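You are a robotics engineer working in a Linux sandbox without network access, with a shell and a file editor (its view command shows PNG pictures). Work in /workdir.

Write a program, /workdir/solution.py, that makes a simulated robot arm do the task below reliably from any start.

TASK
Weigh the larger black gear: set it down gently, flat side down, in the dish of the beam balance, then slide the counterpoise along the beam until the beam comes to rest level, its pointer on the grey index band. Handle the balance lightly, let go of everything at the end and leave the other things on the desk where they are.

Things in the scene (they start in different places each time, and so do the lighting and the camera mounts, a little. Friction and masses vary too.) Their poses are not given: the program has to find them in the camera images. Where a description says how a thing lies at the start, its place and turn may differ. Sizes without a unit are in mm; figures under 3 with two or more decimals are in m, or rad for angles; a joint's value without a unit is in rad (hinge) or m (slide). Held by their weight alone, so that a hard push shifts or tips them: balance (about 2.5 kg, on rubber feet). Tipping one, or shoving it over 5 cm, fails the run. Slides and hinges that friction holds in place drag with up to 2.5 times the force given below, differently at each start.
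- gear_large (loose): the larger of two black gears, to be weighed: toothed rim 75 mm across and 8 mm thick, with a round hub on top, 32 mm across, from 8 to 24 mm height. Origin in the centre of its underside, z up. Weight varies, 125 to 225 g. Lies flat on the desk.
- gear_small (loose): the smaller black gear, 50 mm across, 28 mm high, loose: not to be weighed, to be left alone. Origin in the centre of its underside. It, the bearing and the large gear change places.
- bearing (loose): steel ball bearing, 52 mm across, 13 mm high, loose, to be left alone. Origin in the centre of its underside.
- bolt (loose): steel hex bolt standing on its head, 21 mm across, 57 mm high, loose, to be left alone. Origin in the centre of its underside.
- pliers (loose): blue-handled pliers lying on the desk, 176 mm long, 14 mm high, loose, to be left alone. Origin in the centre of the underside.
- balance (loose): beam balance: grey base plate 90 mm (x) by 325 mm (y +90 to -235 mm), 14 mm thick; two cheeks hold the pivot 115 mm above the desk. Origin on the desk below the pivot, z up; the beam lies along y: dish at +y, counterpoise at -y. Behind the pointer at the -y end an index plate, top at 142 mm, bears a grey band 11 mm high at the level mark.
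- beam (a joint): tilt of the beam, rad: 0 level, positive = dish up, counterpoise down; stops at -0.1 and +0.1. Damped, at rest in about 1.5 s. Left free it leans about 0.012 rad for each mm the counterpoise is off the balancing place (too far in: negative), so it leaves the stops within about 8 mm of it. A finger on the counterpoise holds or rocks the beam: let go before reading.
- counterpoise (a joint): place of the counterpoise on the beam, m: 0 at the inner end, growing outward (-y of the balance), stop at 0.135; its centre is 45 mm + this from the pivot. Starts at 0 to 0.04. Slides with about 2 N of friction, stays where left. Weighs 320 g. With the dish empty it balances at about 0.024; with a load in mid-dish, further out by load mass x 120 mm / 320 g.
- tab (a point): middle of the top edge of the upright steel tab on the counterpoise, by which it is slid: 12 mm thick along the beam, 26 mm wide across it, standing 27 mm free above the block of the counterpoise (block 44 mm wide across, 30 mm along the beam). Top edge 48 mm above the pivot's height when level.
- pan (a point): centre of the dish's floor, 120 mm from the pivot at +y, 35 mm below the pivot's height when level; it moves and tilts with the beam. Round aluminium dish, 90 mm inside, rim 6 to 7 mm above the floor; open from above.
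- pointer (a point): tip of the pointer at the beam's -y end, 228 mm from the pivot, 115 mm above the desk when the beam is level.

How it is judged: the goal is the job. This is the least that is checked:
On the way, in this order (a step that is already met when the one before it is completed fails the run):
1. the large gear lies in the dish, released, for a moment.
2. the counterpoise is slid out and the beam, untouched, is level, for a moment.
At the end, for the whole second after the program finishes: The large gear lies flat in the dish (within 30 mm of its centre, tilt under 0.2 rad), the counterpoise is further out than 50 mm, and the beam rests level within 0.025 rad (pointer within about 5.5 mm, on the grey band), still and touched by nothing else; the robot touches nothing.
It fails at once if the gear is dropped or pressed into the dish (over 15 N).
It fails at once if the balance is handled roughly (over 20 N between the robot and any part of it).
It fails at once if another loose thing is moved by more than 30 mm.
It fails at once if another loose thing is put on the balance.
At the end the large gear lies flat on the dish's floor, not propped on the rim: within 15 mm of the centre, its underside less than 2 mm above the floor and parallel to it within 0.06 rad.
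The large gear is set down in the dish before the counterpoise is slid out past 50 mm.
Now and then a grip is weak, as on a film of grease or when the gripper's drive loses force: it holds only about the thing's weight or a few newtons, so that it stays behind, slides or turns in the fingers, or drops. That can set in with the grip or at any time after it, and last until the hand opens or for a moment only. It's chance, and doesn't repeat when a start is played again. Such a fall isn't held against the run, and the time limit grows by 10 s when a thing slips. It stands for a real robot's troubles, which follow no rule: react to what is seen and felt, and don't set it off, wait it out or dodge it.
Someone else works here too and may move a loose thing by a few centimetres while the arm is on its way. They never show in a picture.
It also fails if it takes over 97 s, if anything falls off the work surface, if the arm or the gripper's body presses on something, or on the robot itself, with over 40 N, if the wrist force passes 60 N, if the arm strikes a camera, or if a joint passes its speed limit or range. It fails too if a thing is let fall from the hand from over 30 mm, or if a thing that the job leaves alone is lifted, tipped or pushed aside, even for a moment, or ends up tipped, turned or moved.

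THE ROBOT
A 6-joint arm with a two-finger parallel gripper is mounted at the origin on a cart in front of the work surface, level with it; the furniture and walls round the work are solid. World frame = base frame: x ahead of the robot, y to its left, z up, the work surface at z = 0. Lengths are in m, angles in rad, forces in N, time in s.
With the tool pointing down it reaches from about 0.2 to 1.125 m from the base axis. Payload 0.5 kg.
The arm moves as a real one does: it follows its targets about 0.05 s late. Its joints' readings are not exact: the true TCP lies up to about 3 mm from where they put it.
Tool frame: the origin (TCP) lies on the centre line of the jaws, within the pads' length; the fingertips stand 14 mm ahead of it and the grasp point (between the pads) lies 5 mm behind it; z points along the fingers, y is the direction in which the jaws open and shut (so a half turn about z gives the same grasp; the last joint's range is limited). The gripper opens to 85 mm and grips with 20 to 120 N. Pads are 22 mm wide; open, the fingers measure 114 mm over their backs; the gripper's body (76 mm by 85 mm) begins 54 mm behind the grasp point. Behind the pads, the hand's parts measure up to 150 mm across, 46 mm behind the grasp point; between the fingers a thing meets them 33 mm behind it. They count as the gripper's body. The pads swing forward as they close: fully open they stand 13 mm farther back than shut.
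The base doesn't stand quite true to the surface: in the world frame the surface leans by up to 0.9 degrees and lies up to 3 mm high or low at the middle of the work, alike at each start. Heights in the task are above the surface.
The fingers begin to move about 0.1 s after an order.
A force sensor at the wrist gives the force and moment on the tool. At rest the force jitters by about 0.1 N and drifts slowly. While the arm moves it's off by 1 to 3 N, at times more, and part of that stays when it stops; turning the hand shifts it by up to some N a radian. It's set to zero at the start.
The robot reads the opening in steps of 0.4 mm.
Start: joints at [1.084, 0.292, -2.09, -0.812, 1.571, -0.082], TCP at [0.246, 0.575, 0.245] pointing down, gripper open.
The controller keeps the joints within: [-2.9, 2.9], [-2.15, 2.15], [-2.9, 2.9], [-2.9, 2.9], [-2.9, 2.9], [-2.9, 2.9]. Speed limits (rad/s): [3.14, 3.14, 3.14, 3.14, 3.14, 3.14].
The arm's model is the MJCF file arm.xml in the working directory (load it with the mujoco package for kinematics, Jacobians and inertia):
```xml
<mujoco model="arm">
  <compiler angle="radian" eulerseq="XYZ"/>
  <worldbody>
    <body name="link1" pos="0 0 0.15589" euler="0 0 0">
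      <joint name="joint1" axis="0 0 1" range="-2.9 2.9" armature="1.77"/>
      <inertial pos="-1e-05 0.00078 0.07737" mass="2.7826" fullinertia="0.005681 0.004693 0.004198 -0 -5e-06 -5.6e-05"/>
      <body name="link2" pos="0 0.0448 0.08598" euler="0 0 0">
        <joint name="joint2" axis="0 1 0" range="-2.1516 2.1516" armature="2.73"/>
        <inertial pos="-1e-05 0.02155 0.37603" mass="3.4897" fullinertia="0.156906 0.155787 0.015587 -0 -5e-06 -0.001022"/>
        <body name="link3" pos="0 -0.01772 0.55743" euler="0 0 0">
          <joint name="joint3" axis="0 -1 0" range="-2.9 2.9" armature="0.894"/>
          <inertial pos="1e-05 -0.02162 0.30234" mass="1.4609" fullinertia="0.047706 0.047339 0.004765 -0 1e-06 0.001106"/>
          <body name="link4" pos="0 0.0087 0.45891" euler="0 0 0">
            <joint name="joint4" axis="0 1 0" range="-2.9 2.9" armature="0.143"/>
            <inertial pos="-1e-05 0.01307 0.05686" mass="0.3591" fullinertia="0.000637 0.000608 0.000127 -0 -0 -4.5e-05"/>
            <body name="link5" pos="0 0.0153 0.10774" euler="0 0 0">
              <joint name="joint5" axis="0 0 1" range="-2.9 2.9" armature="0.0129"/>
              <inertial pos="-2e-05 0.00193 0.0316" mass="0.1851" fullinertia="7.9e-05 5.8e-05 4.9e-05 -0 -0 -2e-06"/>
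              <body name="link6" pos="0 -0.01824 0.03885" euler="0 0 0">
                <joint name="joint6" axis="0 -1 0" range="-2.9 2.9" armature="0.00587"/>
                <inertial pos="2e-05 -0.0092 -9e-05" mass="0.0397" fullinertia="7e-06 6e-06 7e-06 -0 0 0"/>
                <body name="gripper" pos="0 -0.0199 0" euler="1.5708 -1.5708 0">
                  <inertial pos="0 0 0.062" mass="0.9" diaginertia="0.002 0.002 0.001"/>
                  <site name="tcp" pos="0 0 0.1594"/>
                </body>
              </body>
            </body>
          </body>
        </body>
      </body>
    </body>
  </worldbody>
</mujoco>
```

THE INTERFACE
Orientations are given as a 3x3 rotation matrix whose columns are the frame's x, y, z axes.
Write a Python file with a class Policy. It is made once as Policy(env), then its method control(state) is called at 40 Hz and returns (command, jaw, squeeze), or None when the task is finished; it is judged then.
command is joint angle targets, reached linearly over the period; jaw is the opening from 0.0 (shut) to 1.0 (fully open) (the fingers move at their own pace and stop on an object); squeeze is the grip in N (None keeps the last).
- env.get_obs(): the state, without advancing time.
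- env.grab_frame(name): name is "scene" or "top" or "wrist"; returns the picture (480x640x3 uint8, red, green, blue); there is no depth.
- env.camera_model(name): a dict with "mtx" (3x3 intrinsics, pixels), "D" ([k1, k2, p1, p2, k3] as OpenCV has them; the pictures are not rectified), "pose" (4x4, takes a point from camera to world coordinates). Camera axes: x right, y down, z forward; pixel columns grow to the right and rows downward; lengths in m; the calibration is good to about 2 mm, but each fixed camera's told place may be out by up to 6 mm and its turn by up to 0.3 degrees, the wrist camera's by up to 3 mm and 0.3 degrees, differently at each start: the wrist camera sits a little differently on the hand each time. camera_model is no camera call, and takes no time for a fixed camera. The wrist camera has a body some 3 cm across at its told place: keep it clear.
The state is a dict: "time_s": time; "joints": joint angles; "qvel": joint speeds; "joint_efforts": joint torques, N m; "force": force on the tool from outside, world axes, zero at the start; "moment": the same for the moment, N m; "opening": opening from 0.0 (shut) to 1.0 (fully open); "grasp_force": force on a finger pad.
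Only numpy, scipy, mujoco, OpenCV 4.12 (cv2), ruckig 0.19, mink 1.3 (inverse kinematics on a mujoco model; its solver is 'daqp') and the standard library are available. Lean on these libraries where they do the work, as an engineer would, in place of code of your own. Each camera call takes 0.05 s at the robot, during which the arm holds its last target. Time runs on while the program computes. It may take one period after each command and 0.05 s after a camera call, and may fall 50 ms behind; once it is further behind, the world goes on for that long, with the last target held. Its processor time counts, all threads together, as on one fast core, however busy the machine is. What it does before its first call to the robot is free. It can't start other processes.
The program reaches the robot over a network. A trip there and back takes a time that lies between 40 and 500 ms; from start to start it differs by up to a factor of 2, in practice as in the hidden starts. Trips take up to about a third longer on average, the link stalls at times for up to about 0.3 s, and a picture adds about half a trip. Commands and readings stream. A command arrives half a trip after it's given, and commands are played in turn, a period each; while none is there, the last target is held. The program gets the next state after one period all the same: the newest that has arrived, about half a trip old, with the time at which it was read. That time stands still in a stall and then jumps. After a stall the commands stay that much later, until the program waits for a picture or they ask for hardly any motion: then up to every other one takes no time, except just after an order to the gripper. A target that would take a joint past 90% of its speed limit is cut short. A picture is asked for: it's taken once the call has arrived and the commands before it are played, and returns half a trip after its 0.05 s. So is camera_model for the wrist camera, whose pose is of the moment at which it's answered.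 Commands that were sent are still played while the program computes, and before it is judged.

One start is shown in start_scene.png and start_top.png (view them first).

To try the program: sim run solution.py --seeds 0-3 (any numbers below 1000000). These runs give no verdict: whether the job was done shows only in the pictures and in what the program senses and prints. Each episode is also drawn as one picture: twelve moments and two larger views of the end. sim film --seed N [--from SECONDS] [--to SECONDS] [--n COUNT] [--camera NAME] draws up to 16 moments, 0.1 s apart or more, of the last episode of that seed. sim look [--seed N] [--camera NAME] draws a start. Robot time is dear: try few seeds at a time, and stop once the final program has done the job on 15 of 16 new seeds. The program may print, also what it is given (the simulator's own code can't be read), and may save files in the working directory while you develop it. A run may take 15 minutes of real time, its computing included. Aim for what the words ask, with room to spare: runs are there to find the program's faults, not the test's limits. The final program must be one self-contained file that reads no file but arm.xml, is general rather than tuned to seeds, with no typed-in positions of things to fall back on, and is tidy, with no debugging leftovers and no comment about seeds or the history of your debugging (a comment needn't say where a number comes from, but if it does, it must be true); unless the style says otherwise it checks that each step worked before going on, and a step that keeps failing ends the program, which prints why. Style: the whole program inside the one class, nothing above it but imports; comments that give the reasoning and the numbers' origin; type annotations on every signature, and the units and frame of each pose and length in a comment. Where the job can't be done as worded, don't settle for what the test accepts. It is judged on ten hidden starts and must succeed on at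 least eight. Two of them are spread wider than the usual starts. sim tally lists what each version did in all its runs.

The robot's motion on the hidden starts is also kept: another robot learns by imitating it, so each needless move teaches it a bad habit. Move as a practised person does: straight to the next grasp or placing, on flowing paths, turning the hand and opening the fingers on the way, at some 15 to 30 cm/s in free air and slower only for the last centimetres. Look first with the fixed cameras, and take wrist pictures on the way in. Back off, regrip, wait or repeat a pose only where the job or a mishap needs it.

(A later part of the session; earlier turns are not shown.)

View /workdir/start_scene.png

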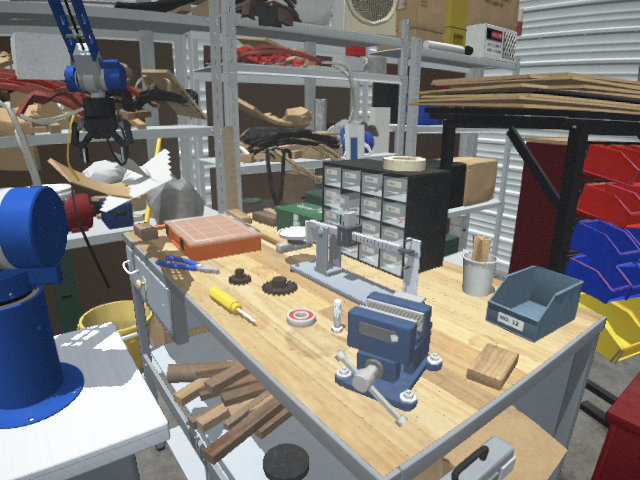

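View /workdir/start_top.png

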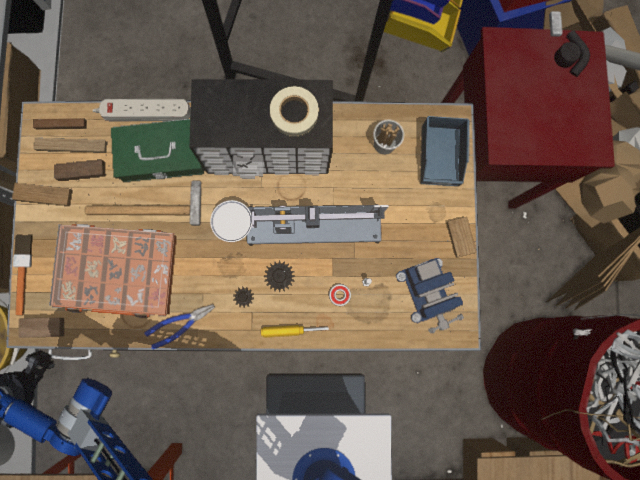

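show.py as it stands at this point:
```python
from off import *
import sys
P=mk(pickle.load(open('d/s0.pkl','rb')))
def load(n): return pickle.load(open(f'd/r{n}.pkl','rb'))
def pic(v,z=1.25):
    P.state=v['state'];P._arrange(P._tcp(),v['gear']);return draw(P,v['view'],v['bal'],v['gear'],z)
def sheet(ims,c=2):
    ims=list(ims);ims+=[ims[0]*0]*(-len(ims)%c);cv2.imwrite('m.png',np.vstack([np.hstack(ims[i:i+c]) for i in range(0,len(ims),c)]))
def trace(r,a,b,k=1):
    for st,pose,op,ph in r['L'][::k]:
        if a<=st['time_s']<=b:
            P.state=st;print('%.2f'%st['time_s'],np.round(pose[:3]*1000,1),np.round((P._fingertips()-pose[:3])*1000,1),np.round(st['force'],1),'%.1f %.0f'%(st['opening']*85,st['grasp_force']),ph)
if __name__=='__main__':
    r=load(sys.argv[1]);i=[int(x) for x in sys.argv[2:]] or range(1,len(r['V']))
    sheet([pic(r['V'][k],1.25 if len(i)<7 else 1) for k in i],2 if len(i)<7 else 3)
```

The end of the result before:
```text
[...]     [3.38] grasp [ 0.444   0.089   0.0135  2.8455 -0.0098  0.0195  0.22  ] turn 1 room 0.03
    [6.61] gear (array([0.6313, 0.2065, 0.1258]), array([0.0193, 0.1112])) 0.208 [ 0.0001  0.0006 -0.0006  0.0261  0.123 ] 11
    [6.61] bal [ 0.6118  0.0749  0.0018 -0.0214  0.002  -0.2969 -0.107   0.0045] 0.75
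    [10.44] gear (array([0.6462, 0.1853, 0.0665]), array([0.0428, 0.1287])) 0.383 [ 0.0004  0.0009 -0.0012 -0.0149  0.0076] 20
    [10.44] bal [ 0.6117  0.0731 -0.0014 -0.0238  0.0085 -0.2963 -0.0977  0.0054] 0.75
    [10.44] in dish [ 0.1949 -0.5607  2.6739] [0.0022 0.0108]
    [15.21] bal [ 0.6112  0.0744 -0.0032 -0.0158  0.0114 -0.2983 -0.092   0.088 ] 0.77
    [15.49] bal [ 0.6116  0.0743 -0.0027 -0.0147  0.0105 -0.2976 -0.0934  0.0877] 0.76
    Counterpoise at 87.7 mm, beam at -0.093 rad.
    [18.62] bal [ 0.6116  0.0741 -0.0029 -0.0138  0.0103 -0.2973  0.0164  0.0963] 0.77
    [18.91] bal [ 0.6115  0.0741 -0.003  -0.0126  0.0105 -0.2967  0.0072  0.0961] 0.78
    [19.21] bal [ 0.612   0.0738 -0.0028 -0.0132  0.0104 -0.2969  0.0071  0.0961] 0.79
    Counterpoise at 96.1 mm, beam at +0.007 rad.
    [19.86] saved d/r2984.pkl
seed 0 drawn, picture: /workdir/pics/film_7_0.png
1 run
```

```bash
cd /workdir; python3 show.py 2984 2 3 5 8;  python3 -c "
from show import *
r=load(2984)
trace(r,6.5,9.3,2);trace(r,10.4,18.3,3)"
```

View /workdir/m.png

View /workdir/pics/film_7_0.png

```text
6.71 [629.8 208.  139.4] [-0.2 -0.3  0.1] [-1.1 -0.7 -2. ] 28.3 40 _place/_move
6.77 [630.  207.7 138.2] [-0.4  0.2  1.3] [-1.3 -0.9 -2.2] 28.3 40 _place/_move
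6.82 [630.3 206.9 135.5] [-0.8  1.1  4. ] [-1.3 -0.8 -2.3] 28.3 40 _place/_move
6.87 [631.  205.7 131.3] [-1.1  2.3  8.4] [-1.5 -0.6 -1.1] 28.3 40 _place/_move
6.92 [631.8 204.2 126.1] [-1.4  3.8 12.7] [-2.2 -0.7 -0.7] 28.3 40 _place/_move
6.97 [632.9 202.5 120.5] [-1.8  5.4 15.6] [-1.4 -1.  -1.1] 28.3 40 _place/_move
7.02 [634.1 200.7 114.9] [-2.2  6.9 16.8] [-1.4 -1.1 -1.1] 28.3 40 _place/_move
7.07 [635.6 198.7 109.4] [-2.8  8.4 16.5] [-1.8 -0.6 -1.2] 28.3 40 _place/_move
7.12 [637.5 196.6 104.2] [-3.7  9.  15.5] [-1.8  0.2 -1.2] 28.3 40 _place/_move
7.17 [639.8 194.4  99.6] [-4.9  9.2 13.8] [-1.1  0.7 -0.3] 28.3 40 _place/_move
7.22 [642.1 192.4  96.3] [-6.1  8.8 10.9] [-1.6  0.2 -2.3] 28.3 40 _place/_move
7.27 [643.4 191.   93.8] [-6.4  7.2  7.3] [-1.8  0.2 -2.5] 28.3 40 _place/_move
7.32 [643.9 190.3  92. ] [-6.   4.7  3.6] [-1.1 -0.5 -2.8] 28.3 39 _place/_move
7.37 [644.2 189.8  90.6] [-4.5  2.5  1.4] [-0.7 -1.1 -2.6] 28.3 39 _place/_move
7.42 [644.3 189.4  89.2] [-3.   1.3  1. ] [-1.6 -1.  -2.3] 28.3 39 _place/_move
7.46 [644.4 189.1  87.7] [-2.1  0.8  1.6] [-1.1 -0.6 -2.3] 28.3 39 _place/_move
7.52 [644.3 188.9  86.3] [-1.1  0.4  2.2] [-0.9 -0.8 -2. ] 28.3 40 _place/_move
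7.57 [644.3 188.8  85.4] [-0.6  0.1  2.3] [-0.9 -0.5 -2.2] 28.3 40 _place/_move
7.62 [644.3 188.8  85.1] [-0.3 -0.1  1.7] [-1.1 -0.8 -2.3] 28.3 40 _place/_move
7.67 [644.3 188.7  84.8] [-0.1 -0.2  0.9] [-1.4 -0.7 -2.7] 28.3 40 _place/_move
7.72 [644.3 188.7  84.5] [-0.  -0.2  0.6] [-1.1 -0.6 -2.5] 28.3 40 _place/_move
7.77 [644.3 188.7  84.2] [ 0.  -0.2  0.7] [-1.1 -0.6 -2.2] 28.3 40 _place/_move
7.82 [644.3 188.6  83.9] [ 0.1 -0.1  0.9] [-1.  -0.5 -2.2] 28.3 40 _place/_move
7.87 [644.3 188.6  83.6] [ 0.2 -0.1  1. ] [-1.  -0.7 -2. ] 28.3 40 _place/_move
7.92 [644.3 188.6  83.3] [ 0.2 -0.   1.1] [-1.1 -0.2 -1.9] 28.3 40 _place/_move
7.97 [644.2 188.5  83. ] [ 0.3 -0.   1.1] [-1.2 -0.8 -2.1] 28.3 40 _place/_move
8.02 [644.2 188.5  82.7] [0.3 0.  1.1] [-1.2 -1.  -2. ] 28.3 40 _place/_move
8.07 [644.2 188.5  82.4] [0.3 0.1 1.1] [-1.2 -0.5 -2. ] 28.3 40 _place/_move
8.12 [644.2 188.4  82.1] [0.4 0.1 1.1] [-1.2 -0.6 -1.9] 28.3 40 _place/_move
8.17 [644.2 188.4  81.8] [0.4 0.2 1.1] [-1.4 -0.8 -2. ] 28.3 40 _place/_move
8.22 [644.2 188.4  81.5] [0.4 0.2 1.1] [-1.4 -0.7 -1.9] 28.3 40 _place/_move
8.27 [644.2 188.3  81.2] [0.4 0.3 1.1] [-1.2 -0.7 -2. ] 28.3 40 _place/_move
8.31 [644.2 188.3  80.9] [0.5 0.4 1.1] [-1.4 -1.  -1.9] 28.3 40 _place/_move
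8.37 [644.2 188.3  80.6] [0.5 0.4 1.1] [-1.4 -1.3 -2. ] 28.3 40 _place/_move
8.42 [644.2 188.2  80.3] [0.6 0.5 1.1] [-1.5 -0.9 -1.8] 28.3 40 _place/_move
8.47 [644.2 188.2  80.1] [0.6 0.5 1.1] [-1.6 -0.9 -1.9] 28.3 40 _place/_move
8.52 [644.1 188.1  79.8] [0.7 0.3 1.2] [-1.4 -0.5 -1.7] 28.3 40 _place/_move
8.57 [644.1 188.1  79.5] [0.9 0.3 1.3] [-1.1 -0.5 -1.6] 28.3 40 _place/_move
8.62 [644.1 188.1  79.2] [1.  0.2 1.4] [-1.7 -1.  -0.6] 28.3 40 _place/_move
8.67 [644.1 188.1  79.5] [1.1 0.2 1. ] [-2.7 -1.2  0.6] 28.3 40 _place/_move
8.72 [644.1 188.1  79.8] [1.2 0.1 0.7] [-3.3 -1.2  2.1] 28.3 40 _place/_move
8.77 [644.1 188.2  79.9] [1.2 0.1 0.5] [-3.3 -1.2  1.8] 28.3 40 _place/_wait
8.82 [644.1 188.2  79.9] [1.2 0.1 0.5] [-3.5 -1.1  1.8] 28.3 40 _place/_wait
8.87 [644.1 188.2  79.9] [1.2 0.1 0.5] [-3.4 -1.2  1.9] 28.3 40 _place/_wait
8.92 [644.1 188.2  79.9] [1.2 0.1 0.5] [-3.4 -1.2  2. ] 28.3 40 _place/_wait
8.97 [644.1 188.2  79.9] [1.2 0.1 0.5] [-1.7 -1.5  0.1] 33.0 0 _place/_wait
9.02 [644.1 188.2  79.9] [1.2 0.1 0.5] [-1.7 -1.1 -0.2] 40.2 0 _place/_wait
9.07 [644.1 188.2  80. ] [1.3 0.1 0.5] [-1.4 -1.   0.1] 47.0 0 _place/_move
9.12 [644.1 188.2  80.7] [ 1.2  0.1 -0.4] [-1.7 -1.2 -0.3] 47.8 0 _place/_move
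9.17 [644.1 188.2  82.7] [ 1.2  0.1 -2.3] [-1.5 -1.  -0.4] 48.2 0 _place/_move
9.22 [644.1 188.2  86.5] [ 1.1  0.1 -6.2] [-1.4 -1.3 -0. ] 48.2 0 _place/_move
9.26 [644.1 188.1  92.3] [  0.7   0.  -12.4] [-1.3 -1.   0.1] 48.2 0 _place/_move
10.54 [618.   98.1 206.2] [ 0.5 -0.1 -0.3] [-1.  -0.8 -0.2] 48.2 0 _level_beam/_move
10.62 [617.3  95.9 205.5] [1.3 2.1 0.6] [-1.1 -0.9 -0.2] 48.2 0 _level_beam/_move
10.69 [615.4  90.  203.7] [2.6 7.9 2.3] [-0.7 -0.4  0.3] 48.2 0 _level_beam/_move
10.77 [612.4  80.2 200.5] [ 4.6 15.5  4.8] [-1.8 -0.5  0.4] 48.2 0 _level_beam/_move
10.84 [608.5  67.8 195.9] [ 6.3 21.4  7.4] [-1.3 -0.9 -1.1] 48.2 0 _level_beam/_move
10.92 [604.5  54.6 190.3] [ 7.  23.7 10.1] [ 0.1 -1.2 -0.5] 48.2 0 _level_beam/_move
10.99 [600.6  42.2 183.6] [ 6.7 22.7 13.6] [-1.3 -1.  -0.7] 48.2 0 _level_beam/_move
11.07 [597.5  32.2 175.6] [ 6.  18.9 17.9] [-0.4 -1.  -0.7] 48.2 0 _level_beam/_move
11.14 [595.8  26.8 167.9] [ 4.  11.6 19.3] [-2.7 -1.2  0.4] 48.2 0 _level_beam/_move
11.22 [595.2  24.9 162.1] [ 1.7  4.1 17. ] [-2.6 -0.6 -1.7] 48.2 0 _level_beam/_move
11.29 [595.   24.3 157.5] [ 0.3  0.1 13.6] [-2.1 -1.8 -0.4] 48.2 0 _level_beam/_move
11.37 [595.   24.  153.1] [ 0.  -0.9 11.5] [-1.6 -1.4 -0.5] 48.2 0 _level_beam/_move
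11.44 [595.   24.  149.8] [ 0.2 -0.9  9.4] [-1.2 -1.6 -1.4] 48.2 0 _level_beam/_move
11.52 [595.   24.  148.9] [ 0.3 -0.9  5.1] [-1.3 -1.  -1.1] 48.2 0 _level_beam/_move
11.59 [595.   24.  148.9] [ 0.  -0.8  1.1] [-1.5 -0.4 -0.5] 48.2 0 _level_beam/_push/_move
11.67 [594.7  23.3 149. ] [ 0.1 -0.1 -0.2] [-1.3 -0.9 -0.2] 48.2 0 _level_beam/_push/_move
11.74 [594.1  21.5 149.2] [ 0.8  1.6 -0.5] [-1.1 -0.8 -0.1] 48.2 0 _level_beam/_push/_move
11.81 [593.7  20.3 149.3] [ 1.1  2.8 -0.6] [-1.  -0.4  0.2] 48.2 0 _level_beam/_push/_move
11.88 [593.4  19.7 149.4] [ 0.5  2.4 -1.2] [-1.3 -1.3 -0.6] 48.2 0 _level_beam/_push/_move
11.97 [592.7  17.6 149.6] [ 0.6  3.4 -1.9] [-0.9 -0.7 -0.5] 48.2 0 _level_beam/_push/_move
12.04 [591.3  13.5 150.2] [ 1.8  6.6 -2.6] [-1.2 -0.6 -0.5] 48.2 0 _level_beam/_push/_move
12.12 [589.6   8.7 150.8] [ 2.5  8.8 -3.9] [-0.7 -0.6  0.1] 48.2 0 _level_beam/_push/_move
12.19 [587.9   3.9 151.5] [ 3.  10.7 -4.6] [ 1.2  3.8 -1.4] 48.2 3 _level_beam/_push/_move
12.27 [586.2  -0.9 152.1] [ 3.  10.7 -4.6] [ 1.   4.6 -1.2] 48.2 3 _level_beam/_push/_move
12.34 [584.6  -5.7 152.8] [ 3.  10.7 -4.5] [ 1.5  4.6 -0.9] 48.2 3 _level_beam/_push/_move
12.42 [582.9 -10.5 153.4] [ 2.9 10.6 -4.5] [ 0.6  5.  -1.6] 48.2 3 _level_beam/_push/_move
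12.49 [581.2 -15.2 154. ] [ 2.9 10.6 -4.6] [ 1.4  5.  -1.8] 48.2 3 _level_beam/_push/_move
12.57 [579.5 -20.  154.7] [ 2.9 10.6 -4.6] [ 1.8  5.4 -1.8] 48.2 3 _level_beam/_push/_move
12.64 [577.9 -24.8 155.3] [ 2.9 10.6 -4.7] [ 1.4  4.2 -1.7] 48.2 3 _level_beam/_push/_move
12.72 [576.2 -29.6 156. ] [ 2.9 10.6 -4.7] [ 1.6  3.2 -2.3] 48.2 3 _level_beam/_push/_move
12.79 [574.5 -34.4 156.6] [ 2.9 10.6 -4.7] [ 1.5  4.2 -2.4] 48.2 3 _level_beam/_push/_move
12.87 [572.9 -39.2 157.2] [ 2.9 10.6 -4.7] [ 1.7  3.6 -2.3] 48.2 3 _level_beam/_push/_move
12.94 [571.2 -44.  157.9] [ 2.9 10.6 -4.7] [ 2.1  3.4 -2.4] 48.2 3 _level_beam/_push/_move
13.02 [569.5 -48.7 158.5] [ 2.9 10.6 -4.7] [ 2.7  2.6 -3. ] 48.2 3 _level_beam/_push/_move
13.09 [567.9 -53.2 159.1] [ 2.8 10.3 -4.7] [ 2.7  4.  -3.1] 48.2 3 _level_beam/_push/_move
13.17 [567.  -55.9 159.5] [ 2.   8.2 -4.5] [ 1.9  3.5 -2.7] 48.2 3 _level_beam/_push/_move
13.23 [566.7 -56.9 159.6] [ 1.   5.3 -4.1] [ 2.2  3.2 -3.8] 48.2 2 _level_beam/_push/_move
13.32 [566.4 -57.5 159.7] [ 0.3  3.2 -3.8] [ 1.7  2.7 -3.5] 48.2 2 _level_beam/_push/_move
13.39 [566.2 -58.2 159.8] [ 0.   2.7 -3.3] [ 1.4  3.5 -4. ] 48.2 2 _level_beam/_push/_move
13.46 [565.9 -58.9 159.9] [-0.1  2.6 -2.8] [ 0.4  4.1 -3.7] 48.2 2 _level_beam/_push/_move
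13.54 [565.7 -59.5 159.9] [-0.2  2.2 -2. ] [ 0.1  4.4 -4.3] 48.2 2 _level_beam/_push/_move
13.62 [565.7 -59.6 160. ] [-0.3  1.3 -1.3] [-0.1  4.1 -4.8] 48.2 2 _level_beam/_push/_wait
13.69 [565.7 -59.6 160. ] [-0.4  0.6 -0.7] [-0.2  3.9 -3.9] 48.2 2 _level_beam/_push/_wait
13.77 [565.7 -59.6 160. ] [-0.5  0.4 -0.5] [ 0.2  3.8 -4.3] 48.2 2 _level_beam/_push/_wait
13.84 [565.8 -59.2 159.9] [-0.6 -0.  -0.3] [ 0.1  3.7 -4.3] 48.2 2 _level_beam/_push/_move
13.92 [566.5 -57.2 159.7] [-1.3 -2.1 -0.1] [ 0.1  3.7 -4.5] 48.2 2 _level_beam/_push/_move
13.99 [567.4 -54.5 159.4] [-2.3 -4.9  0.2] [-0.2  4.  -3.7] 48.2 2 _level_beam/_push/_move
14.06 [568.  -53.  159.3] [-2.9 -6.4  0.3] [-0.5  2.8 -3. ] 48.2 2 _level_beam/_push/_move
14.14 [568.1 -52.8 159.3] [-2.8 -5.5  0.5] [-1.2  0.  -0.6] 48.2 0 _level_beam/_push/_move
14.22 [568.1 -52.8 159.3] [-2.5 -4.3  0.6] [-1.2 -0.6 -0.5] 48.2 0 _level_beam/_read_beam/_wait
14.29 [568.1 -52.8 159.3] [-1.8 -3.7  0.9] [-1.2 -0.4 -0.1] 48.2 0 _level_beam/_read_beam/_wait
14.37 [568.1 -52.8 159.3] [-1.1 -2.9  1.3] [-1.4 -0.7 -0.3] 48.2 0 _level_beam/_read_beam/_wait
14.44 [568.1 -52.8 159.3] [-0.6 -2.1  1.5] [-1.1 -0.6 -0.8] 48.2 0 _level_beam/_read_beam/_wait
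14.52 [568.1 -52.8 159.3] [-0.2 -1.4  1.7] [-1.2 -0.5 -0. ] 48.2 0 _level_beam/_read_beam/_wait
14.58 [568.1 -52.8 159.3] [-0.1 -0.9  1.7] [-1.1 -0.7 -0.6] 48.2 0 _level_beam/_read_beam/_wait
14.67 [568.1 -52.8 159.3] [ 0.1 -0.5  1.8] [-1.2 -0.8 -0.3] 48.2 0 _level_beam/_read_beam/_wait
14.74 [568.1 -52.8 159.3] [ 0.2 -0.2  1.8] [-1.3 -0.8 -0.6] 48.2 0 _level_beam/_read_beam/_wait
14.82 [568.1 -52.8 159.3] [ 0.2 -0.1  1.9] [-1.3 -0.7 -0.4] 48.2 0 _level_beam/_read_beam/_wait
14.89 [568.1 -52.8 159.3] [0.3 0.  1.9] [-1.3 -0.8 -0.3] 48.2 0 _level_beam/_read_beam/_wait
14.97 [568.1 -52.8 159.3] [0.3 0.  1.9] [-1.3 -0.8 -0.3] 48.2 0 _level_beam/_read_beam/_wait
15.04 [568.1 -52.8 159.3] [0.3 0.1 1.7] [-1.5 -0.8 -0.5] 48.2 0 _level_beam/_read_beam/_wait
15.26 [568.1 -52.8 159.3] [0.  0.2 0.2] [-1.3 -0.8 -0.2] 48.2 0 _level_beam/_read_beam/_wait
15.32 [568.1 -52.8 159.3] [0.  0.1 0. ] [-1.3 -0.8 -0.2] 48.2 0 _level_beam/_read_beam/_wait
15.53 [568.  -53.1 159.2] [0.1 0.5 0.1] [-1.3 -0.9 -0.2] 48.2 0 _level_beam/_push/_move
15.62 [567.5 -54.6 158.3] [0.6 2.  0.9] [-1.1 -0.9 -0.1] 48.2 0 _level_beam/_push/_move
15.69 [567.  -56.3 157.3] [1.1 3.7 1.6] [-1.  -0.9 -0.3] 48.2 0 _level_beam/_push/_move
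15.77 [566.7 -57.  156.9] [1.2 4.4 1. ] [-1.  -0.4 -0.4] 48.2 0 _level_beam/_push/_move
15.84 [566.4 -58.  157. ] [2.  4.3 0.5] [-1.2 -0.4 -0.4] 48.2 0 _level_beam/_push/_move
15.92 [565.4 -60.7 157.3] [3.  6.  0.1] [-1.  -0.2 -0.7] 48.2 0 _level_beam/_push/_move
15.98 [564.1 -64.6 157.8] [ 4.4  8.3 -0.2] [-1.2 -0.  -0.2] 48.2 0 _level_beam/_push/_move
16.07 [563.  -67.6 158.1] [ 4.4  7.4 -0.9] [-0.4 -0.8  0.1] 48.2 0 _level_beam/_push/_move
16.14 [562.6 -68.8 158.3] [ 3.4  5.7 -1.8] [ 3.6  3.2 -2.1] 48.2 2 _level_beam/_push/_move
16.22 [562.4 -69.5 158.4] [ 2.4  3.4 -2.5] [ 3.2  2.5 -2.2] 48.2 2 _level_beam/_push/_move
16.29 [562.1 -70.2 158.5] [ 2.2  2.9 -2.7] [ 3.3  2.7 -2.1] 48.2 2 _level_beam/_push/_move
16.37 [561.9 -70.8 158.5] [ 2.2  2.9 -2.9] [ 2.9  2.7 -2.2] 48.2 2 _level_beam/_push/_move
16.40 [561.7 -71.5 158.6] [ 2.3  3.3 -3. ] [ 2.6  2.8 -2.2] 48.2 2 _level_beam/_push/_move
16.52 [561.6 -71.6 158.6] [ 2.1  2.6 -3.2] [ 3.2  3.3 -2.3] 48.2 2 _level_beam/_push/_move
16.59 [561.6 -71.6 158.6] [ 2.   2.3 -3.2] [ 3.2  3.2 -2.6] 48.2 2 _level_beam/_push/_wait
16.67 [561.6 -71.6 158.6] [ 1.8  1.9 -3.3] [ 3.2  3.2 -2.3] 48.2 2 _level_beam/_push/_wait
16.74 [561.6 -71.6 158.6] [ 1.8  1.8 -3.3] [ 3.2  3.2 -2.4] 48.2 2 _level_beam/_push/_wait
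16.82 [561.6 -71.6 158.6] [ 1.8  1.8 -3.3] [ 3.2  3.3 -2.5] 48.2 2 _level_beam/_push/_wait
16.89 [561.6 -71.6 158.6] [ 1.8  1.8 -3.3] [ 3.3  3.2 -2.5] 48.2 2 _level_beam/_push/_wait
16.97 [561.6 -71.6 158.6] [ 1.8  1.8 -3.3] [ 3.1  3.1 -2.5] 48.2 2 _level_beam/_push/_wait
17.04 [561.6 -71.6 158.6] [ 1.8  1.8 -3.3] [ 3.   3.1 -2.4] 48.2 2 _level_beam/_push/_wait
17.12 [561.6 -71.6 158.6] [ 1.8  1.8 -3.3] [ 3.2  3.2 -2.4] 48.2 2 _level_beam/_push/_wait
17.19 [561.7 -71.3 158.6] [ 1.7  1.4 -3.2] [ 3.2  3.2 -2.4] 48.2 2 _level_beam/_push/_move
17.27 [562.4 -69.2 158.4] [ 1.  -0.7 -3. ] [ 3.2  3.3 -2.5] 48.2 2 _level_beam/_push/_move
17.34 [563.6 -65.8 158.3] [-0.2 -4.1 -2.9] [ 3.2  3.2 -2.5] 48.2 2 _level_beam/_push/_move
17.42 [564.5 -63.3 158.4] [-1.2 -6.4 -3. ] [ 0.5  1.1 -1.7] 48.2 1 _level_beam/_push/_move
17.49 [564.8 -62.6 158.4] [-1.4 -5.8 -3.1] [-0.9 -0.6 -0.9] 48.2 0 _level_beam/_push/_move
17.57 [564.8 -62.6 158.4] [-1.2 -3.5 -3.1] [-1.4  0.6 -1.3] 48.2 0 _level_beam/_read_beam/_wait
17.64 [564.8 -62.6 158.4] [-1.  -2.4 -3.1] [-1.  -0.3 -0.8] 48.2 0 _level_beam/_read_beam/_wait
17.72 [564.8 -62.6 158.4] [-1.  -1.9 -2.8] [-2.1 -0.2 -0.6] 48.2 0 _level_beam/_read_beam/_wait
17.79 [564.8 -62.6 158.4] [-0.8 -1.4 -2. ] [-1.4 -0.7 -0.1] 48.2 0 _level_beam/_read_beam/_wait
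17.87 [564.8 -62.6 158.4] [-0.6 -0.9 -1.3] [-1.1 -0.2 -0.4] 48.2 0 _level_beam/_read_beam/_wait
17.94 [564.8 -62.6 158.4] [-0.6 -0.5 -0.8] [-1.2 -0.3 -0.2] 48.2 0 _level_beam/_read_beam/_wait
18.02 [564.8 -62.6 158.4] [-0.6 -0.2 -0.6] [-1.4 -0.5 -0.4] 48.2 0 _level_beam/_read_beam/_wait
18.09 [564.8 -62.6 158.4] [-0.6  0.  -0.4] [-1.2 -0.6 -0. ] 48.2 0 _level_beam/_read_beam/_wait
18.17 [564.8 -62.6 158.4] [-0.6  0.1 -0.3] [-1.  -0.5 -0.3] 48.2 0 _level_beam/_read_beam/_wait
18.24 [564.8 -62.6 158.4] [-0.6  0.2 -0.3] [-1.2 -0.7 -0.4] 48.2 0 _level_beam/_read_beam/_wait
```

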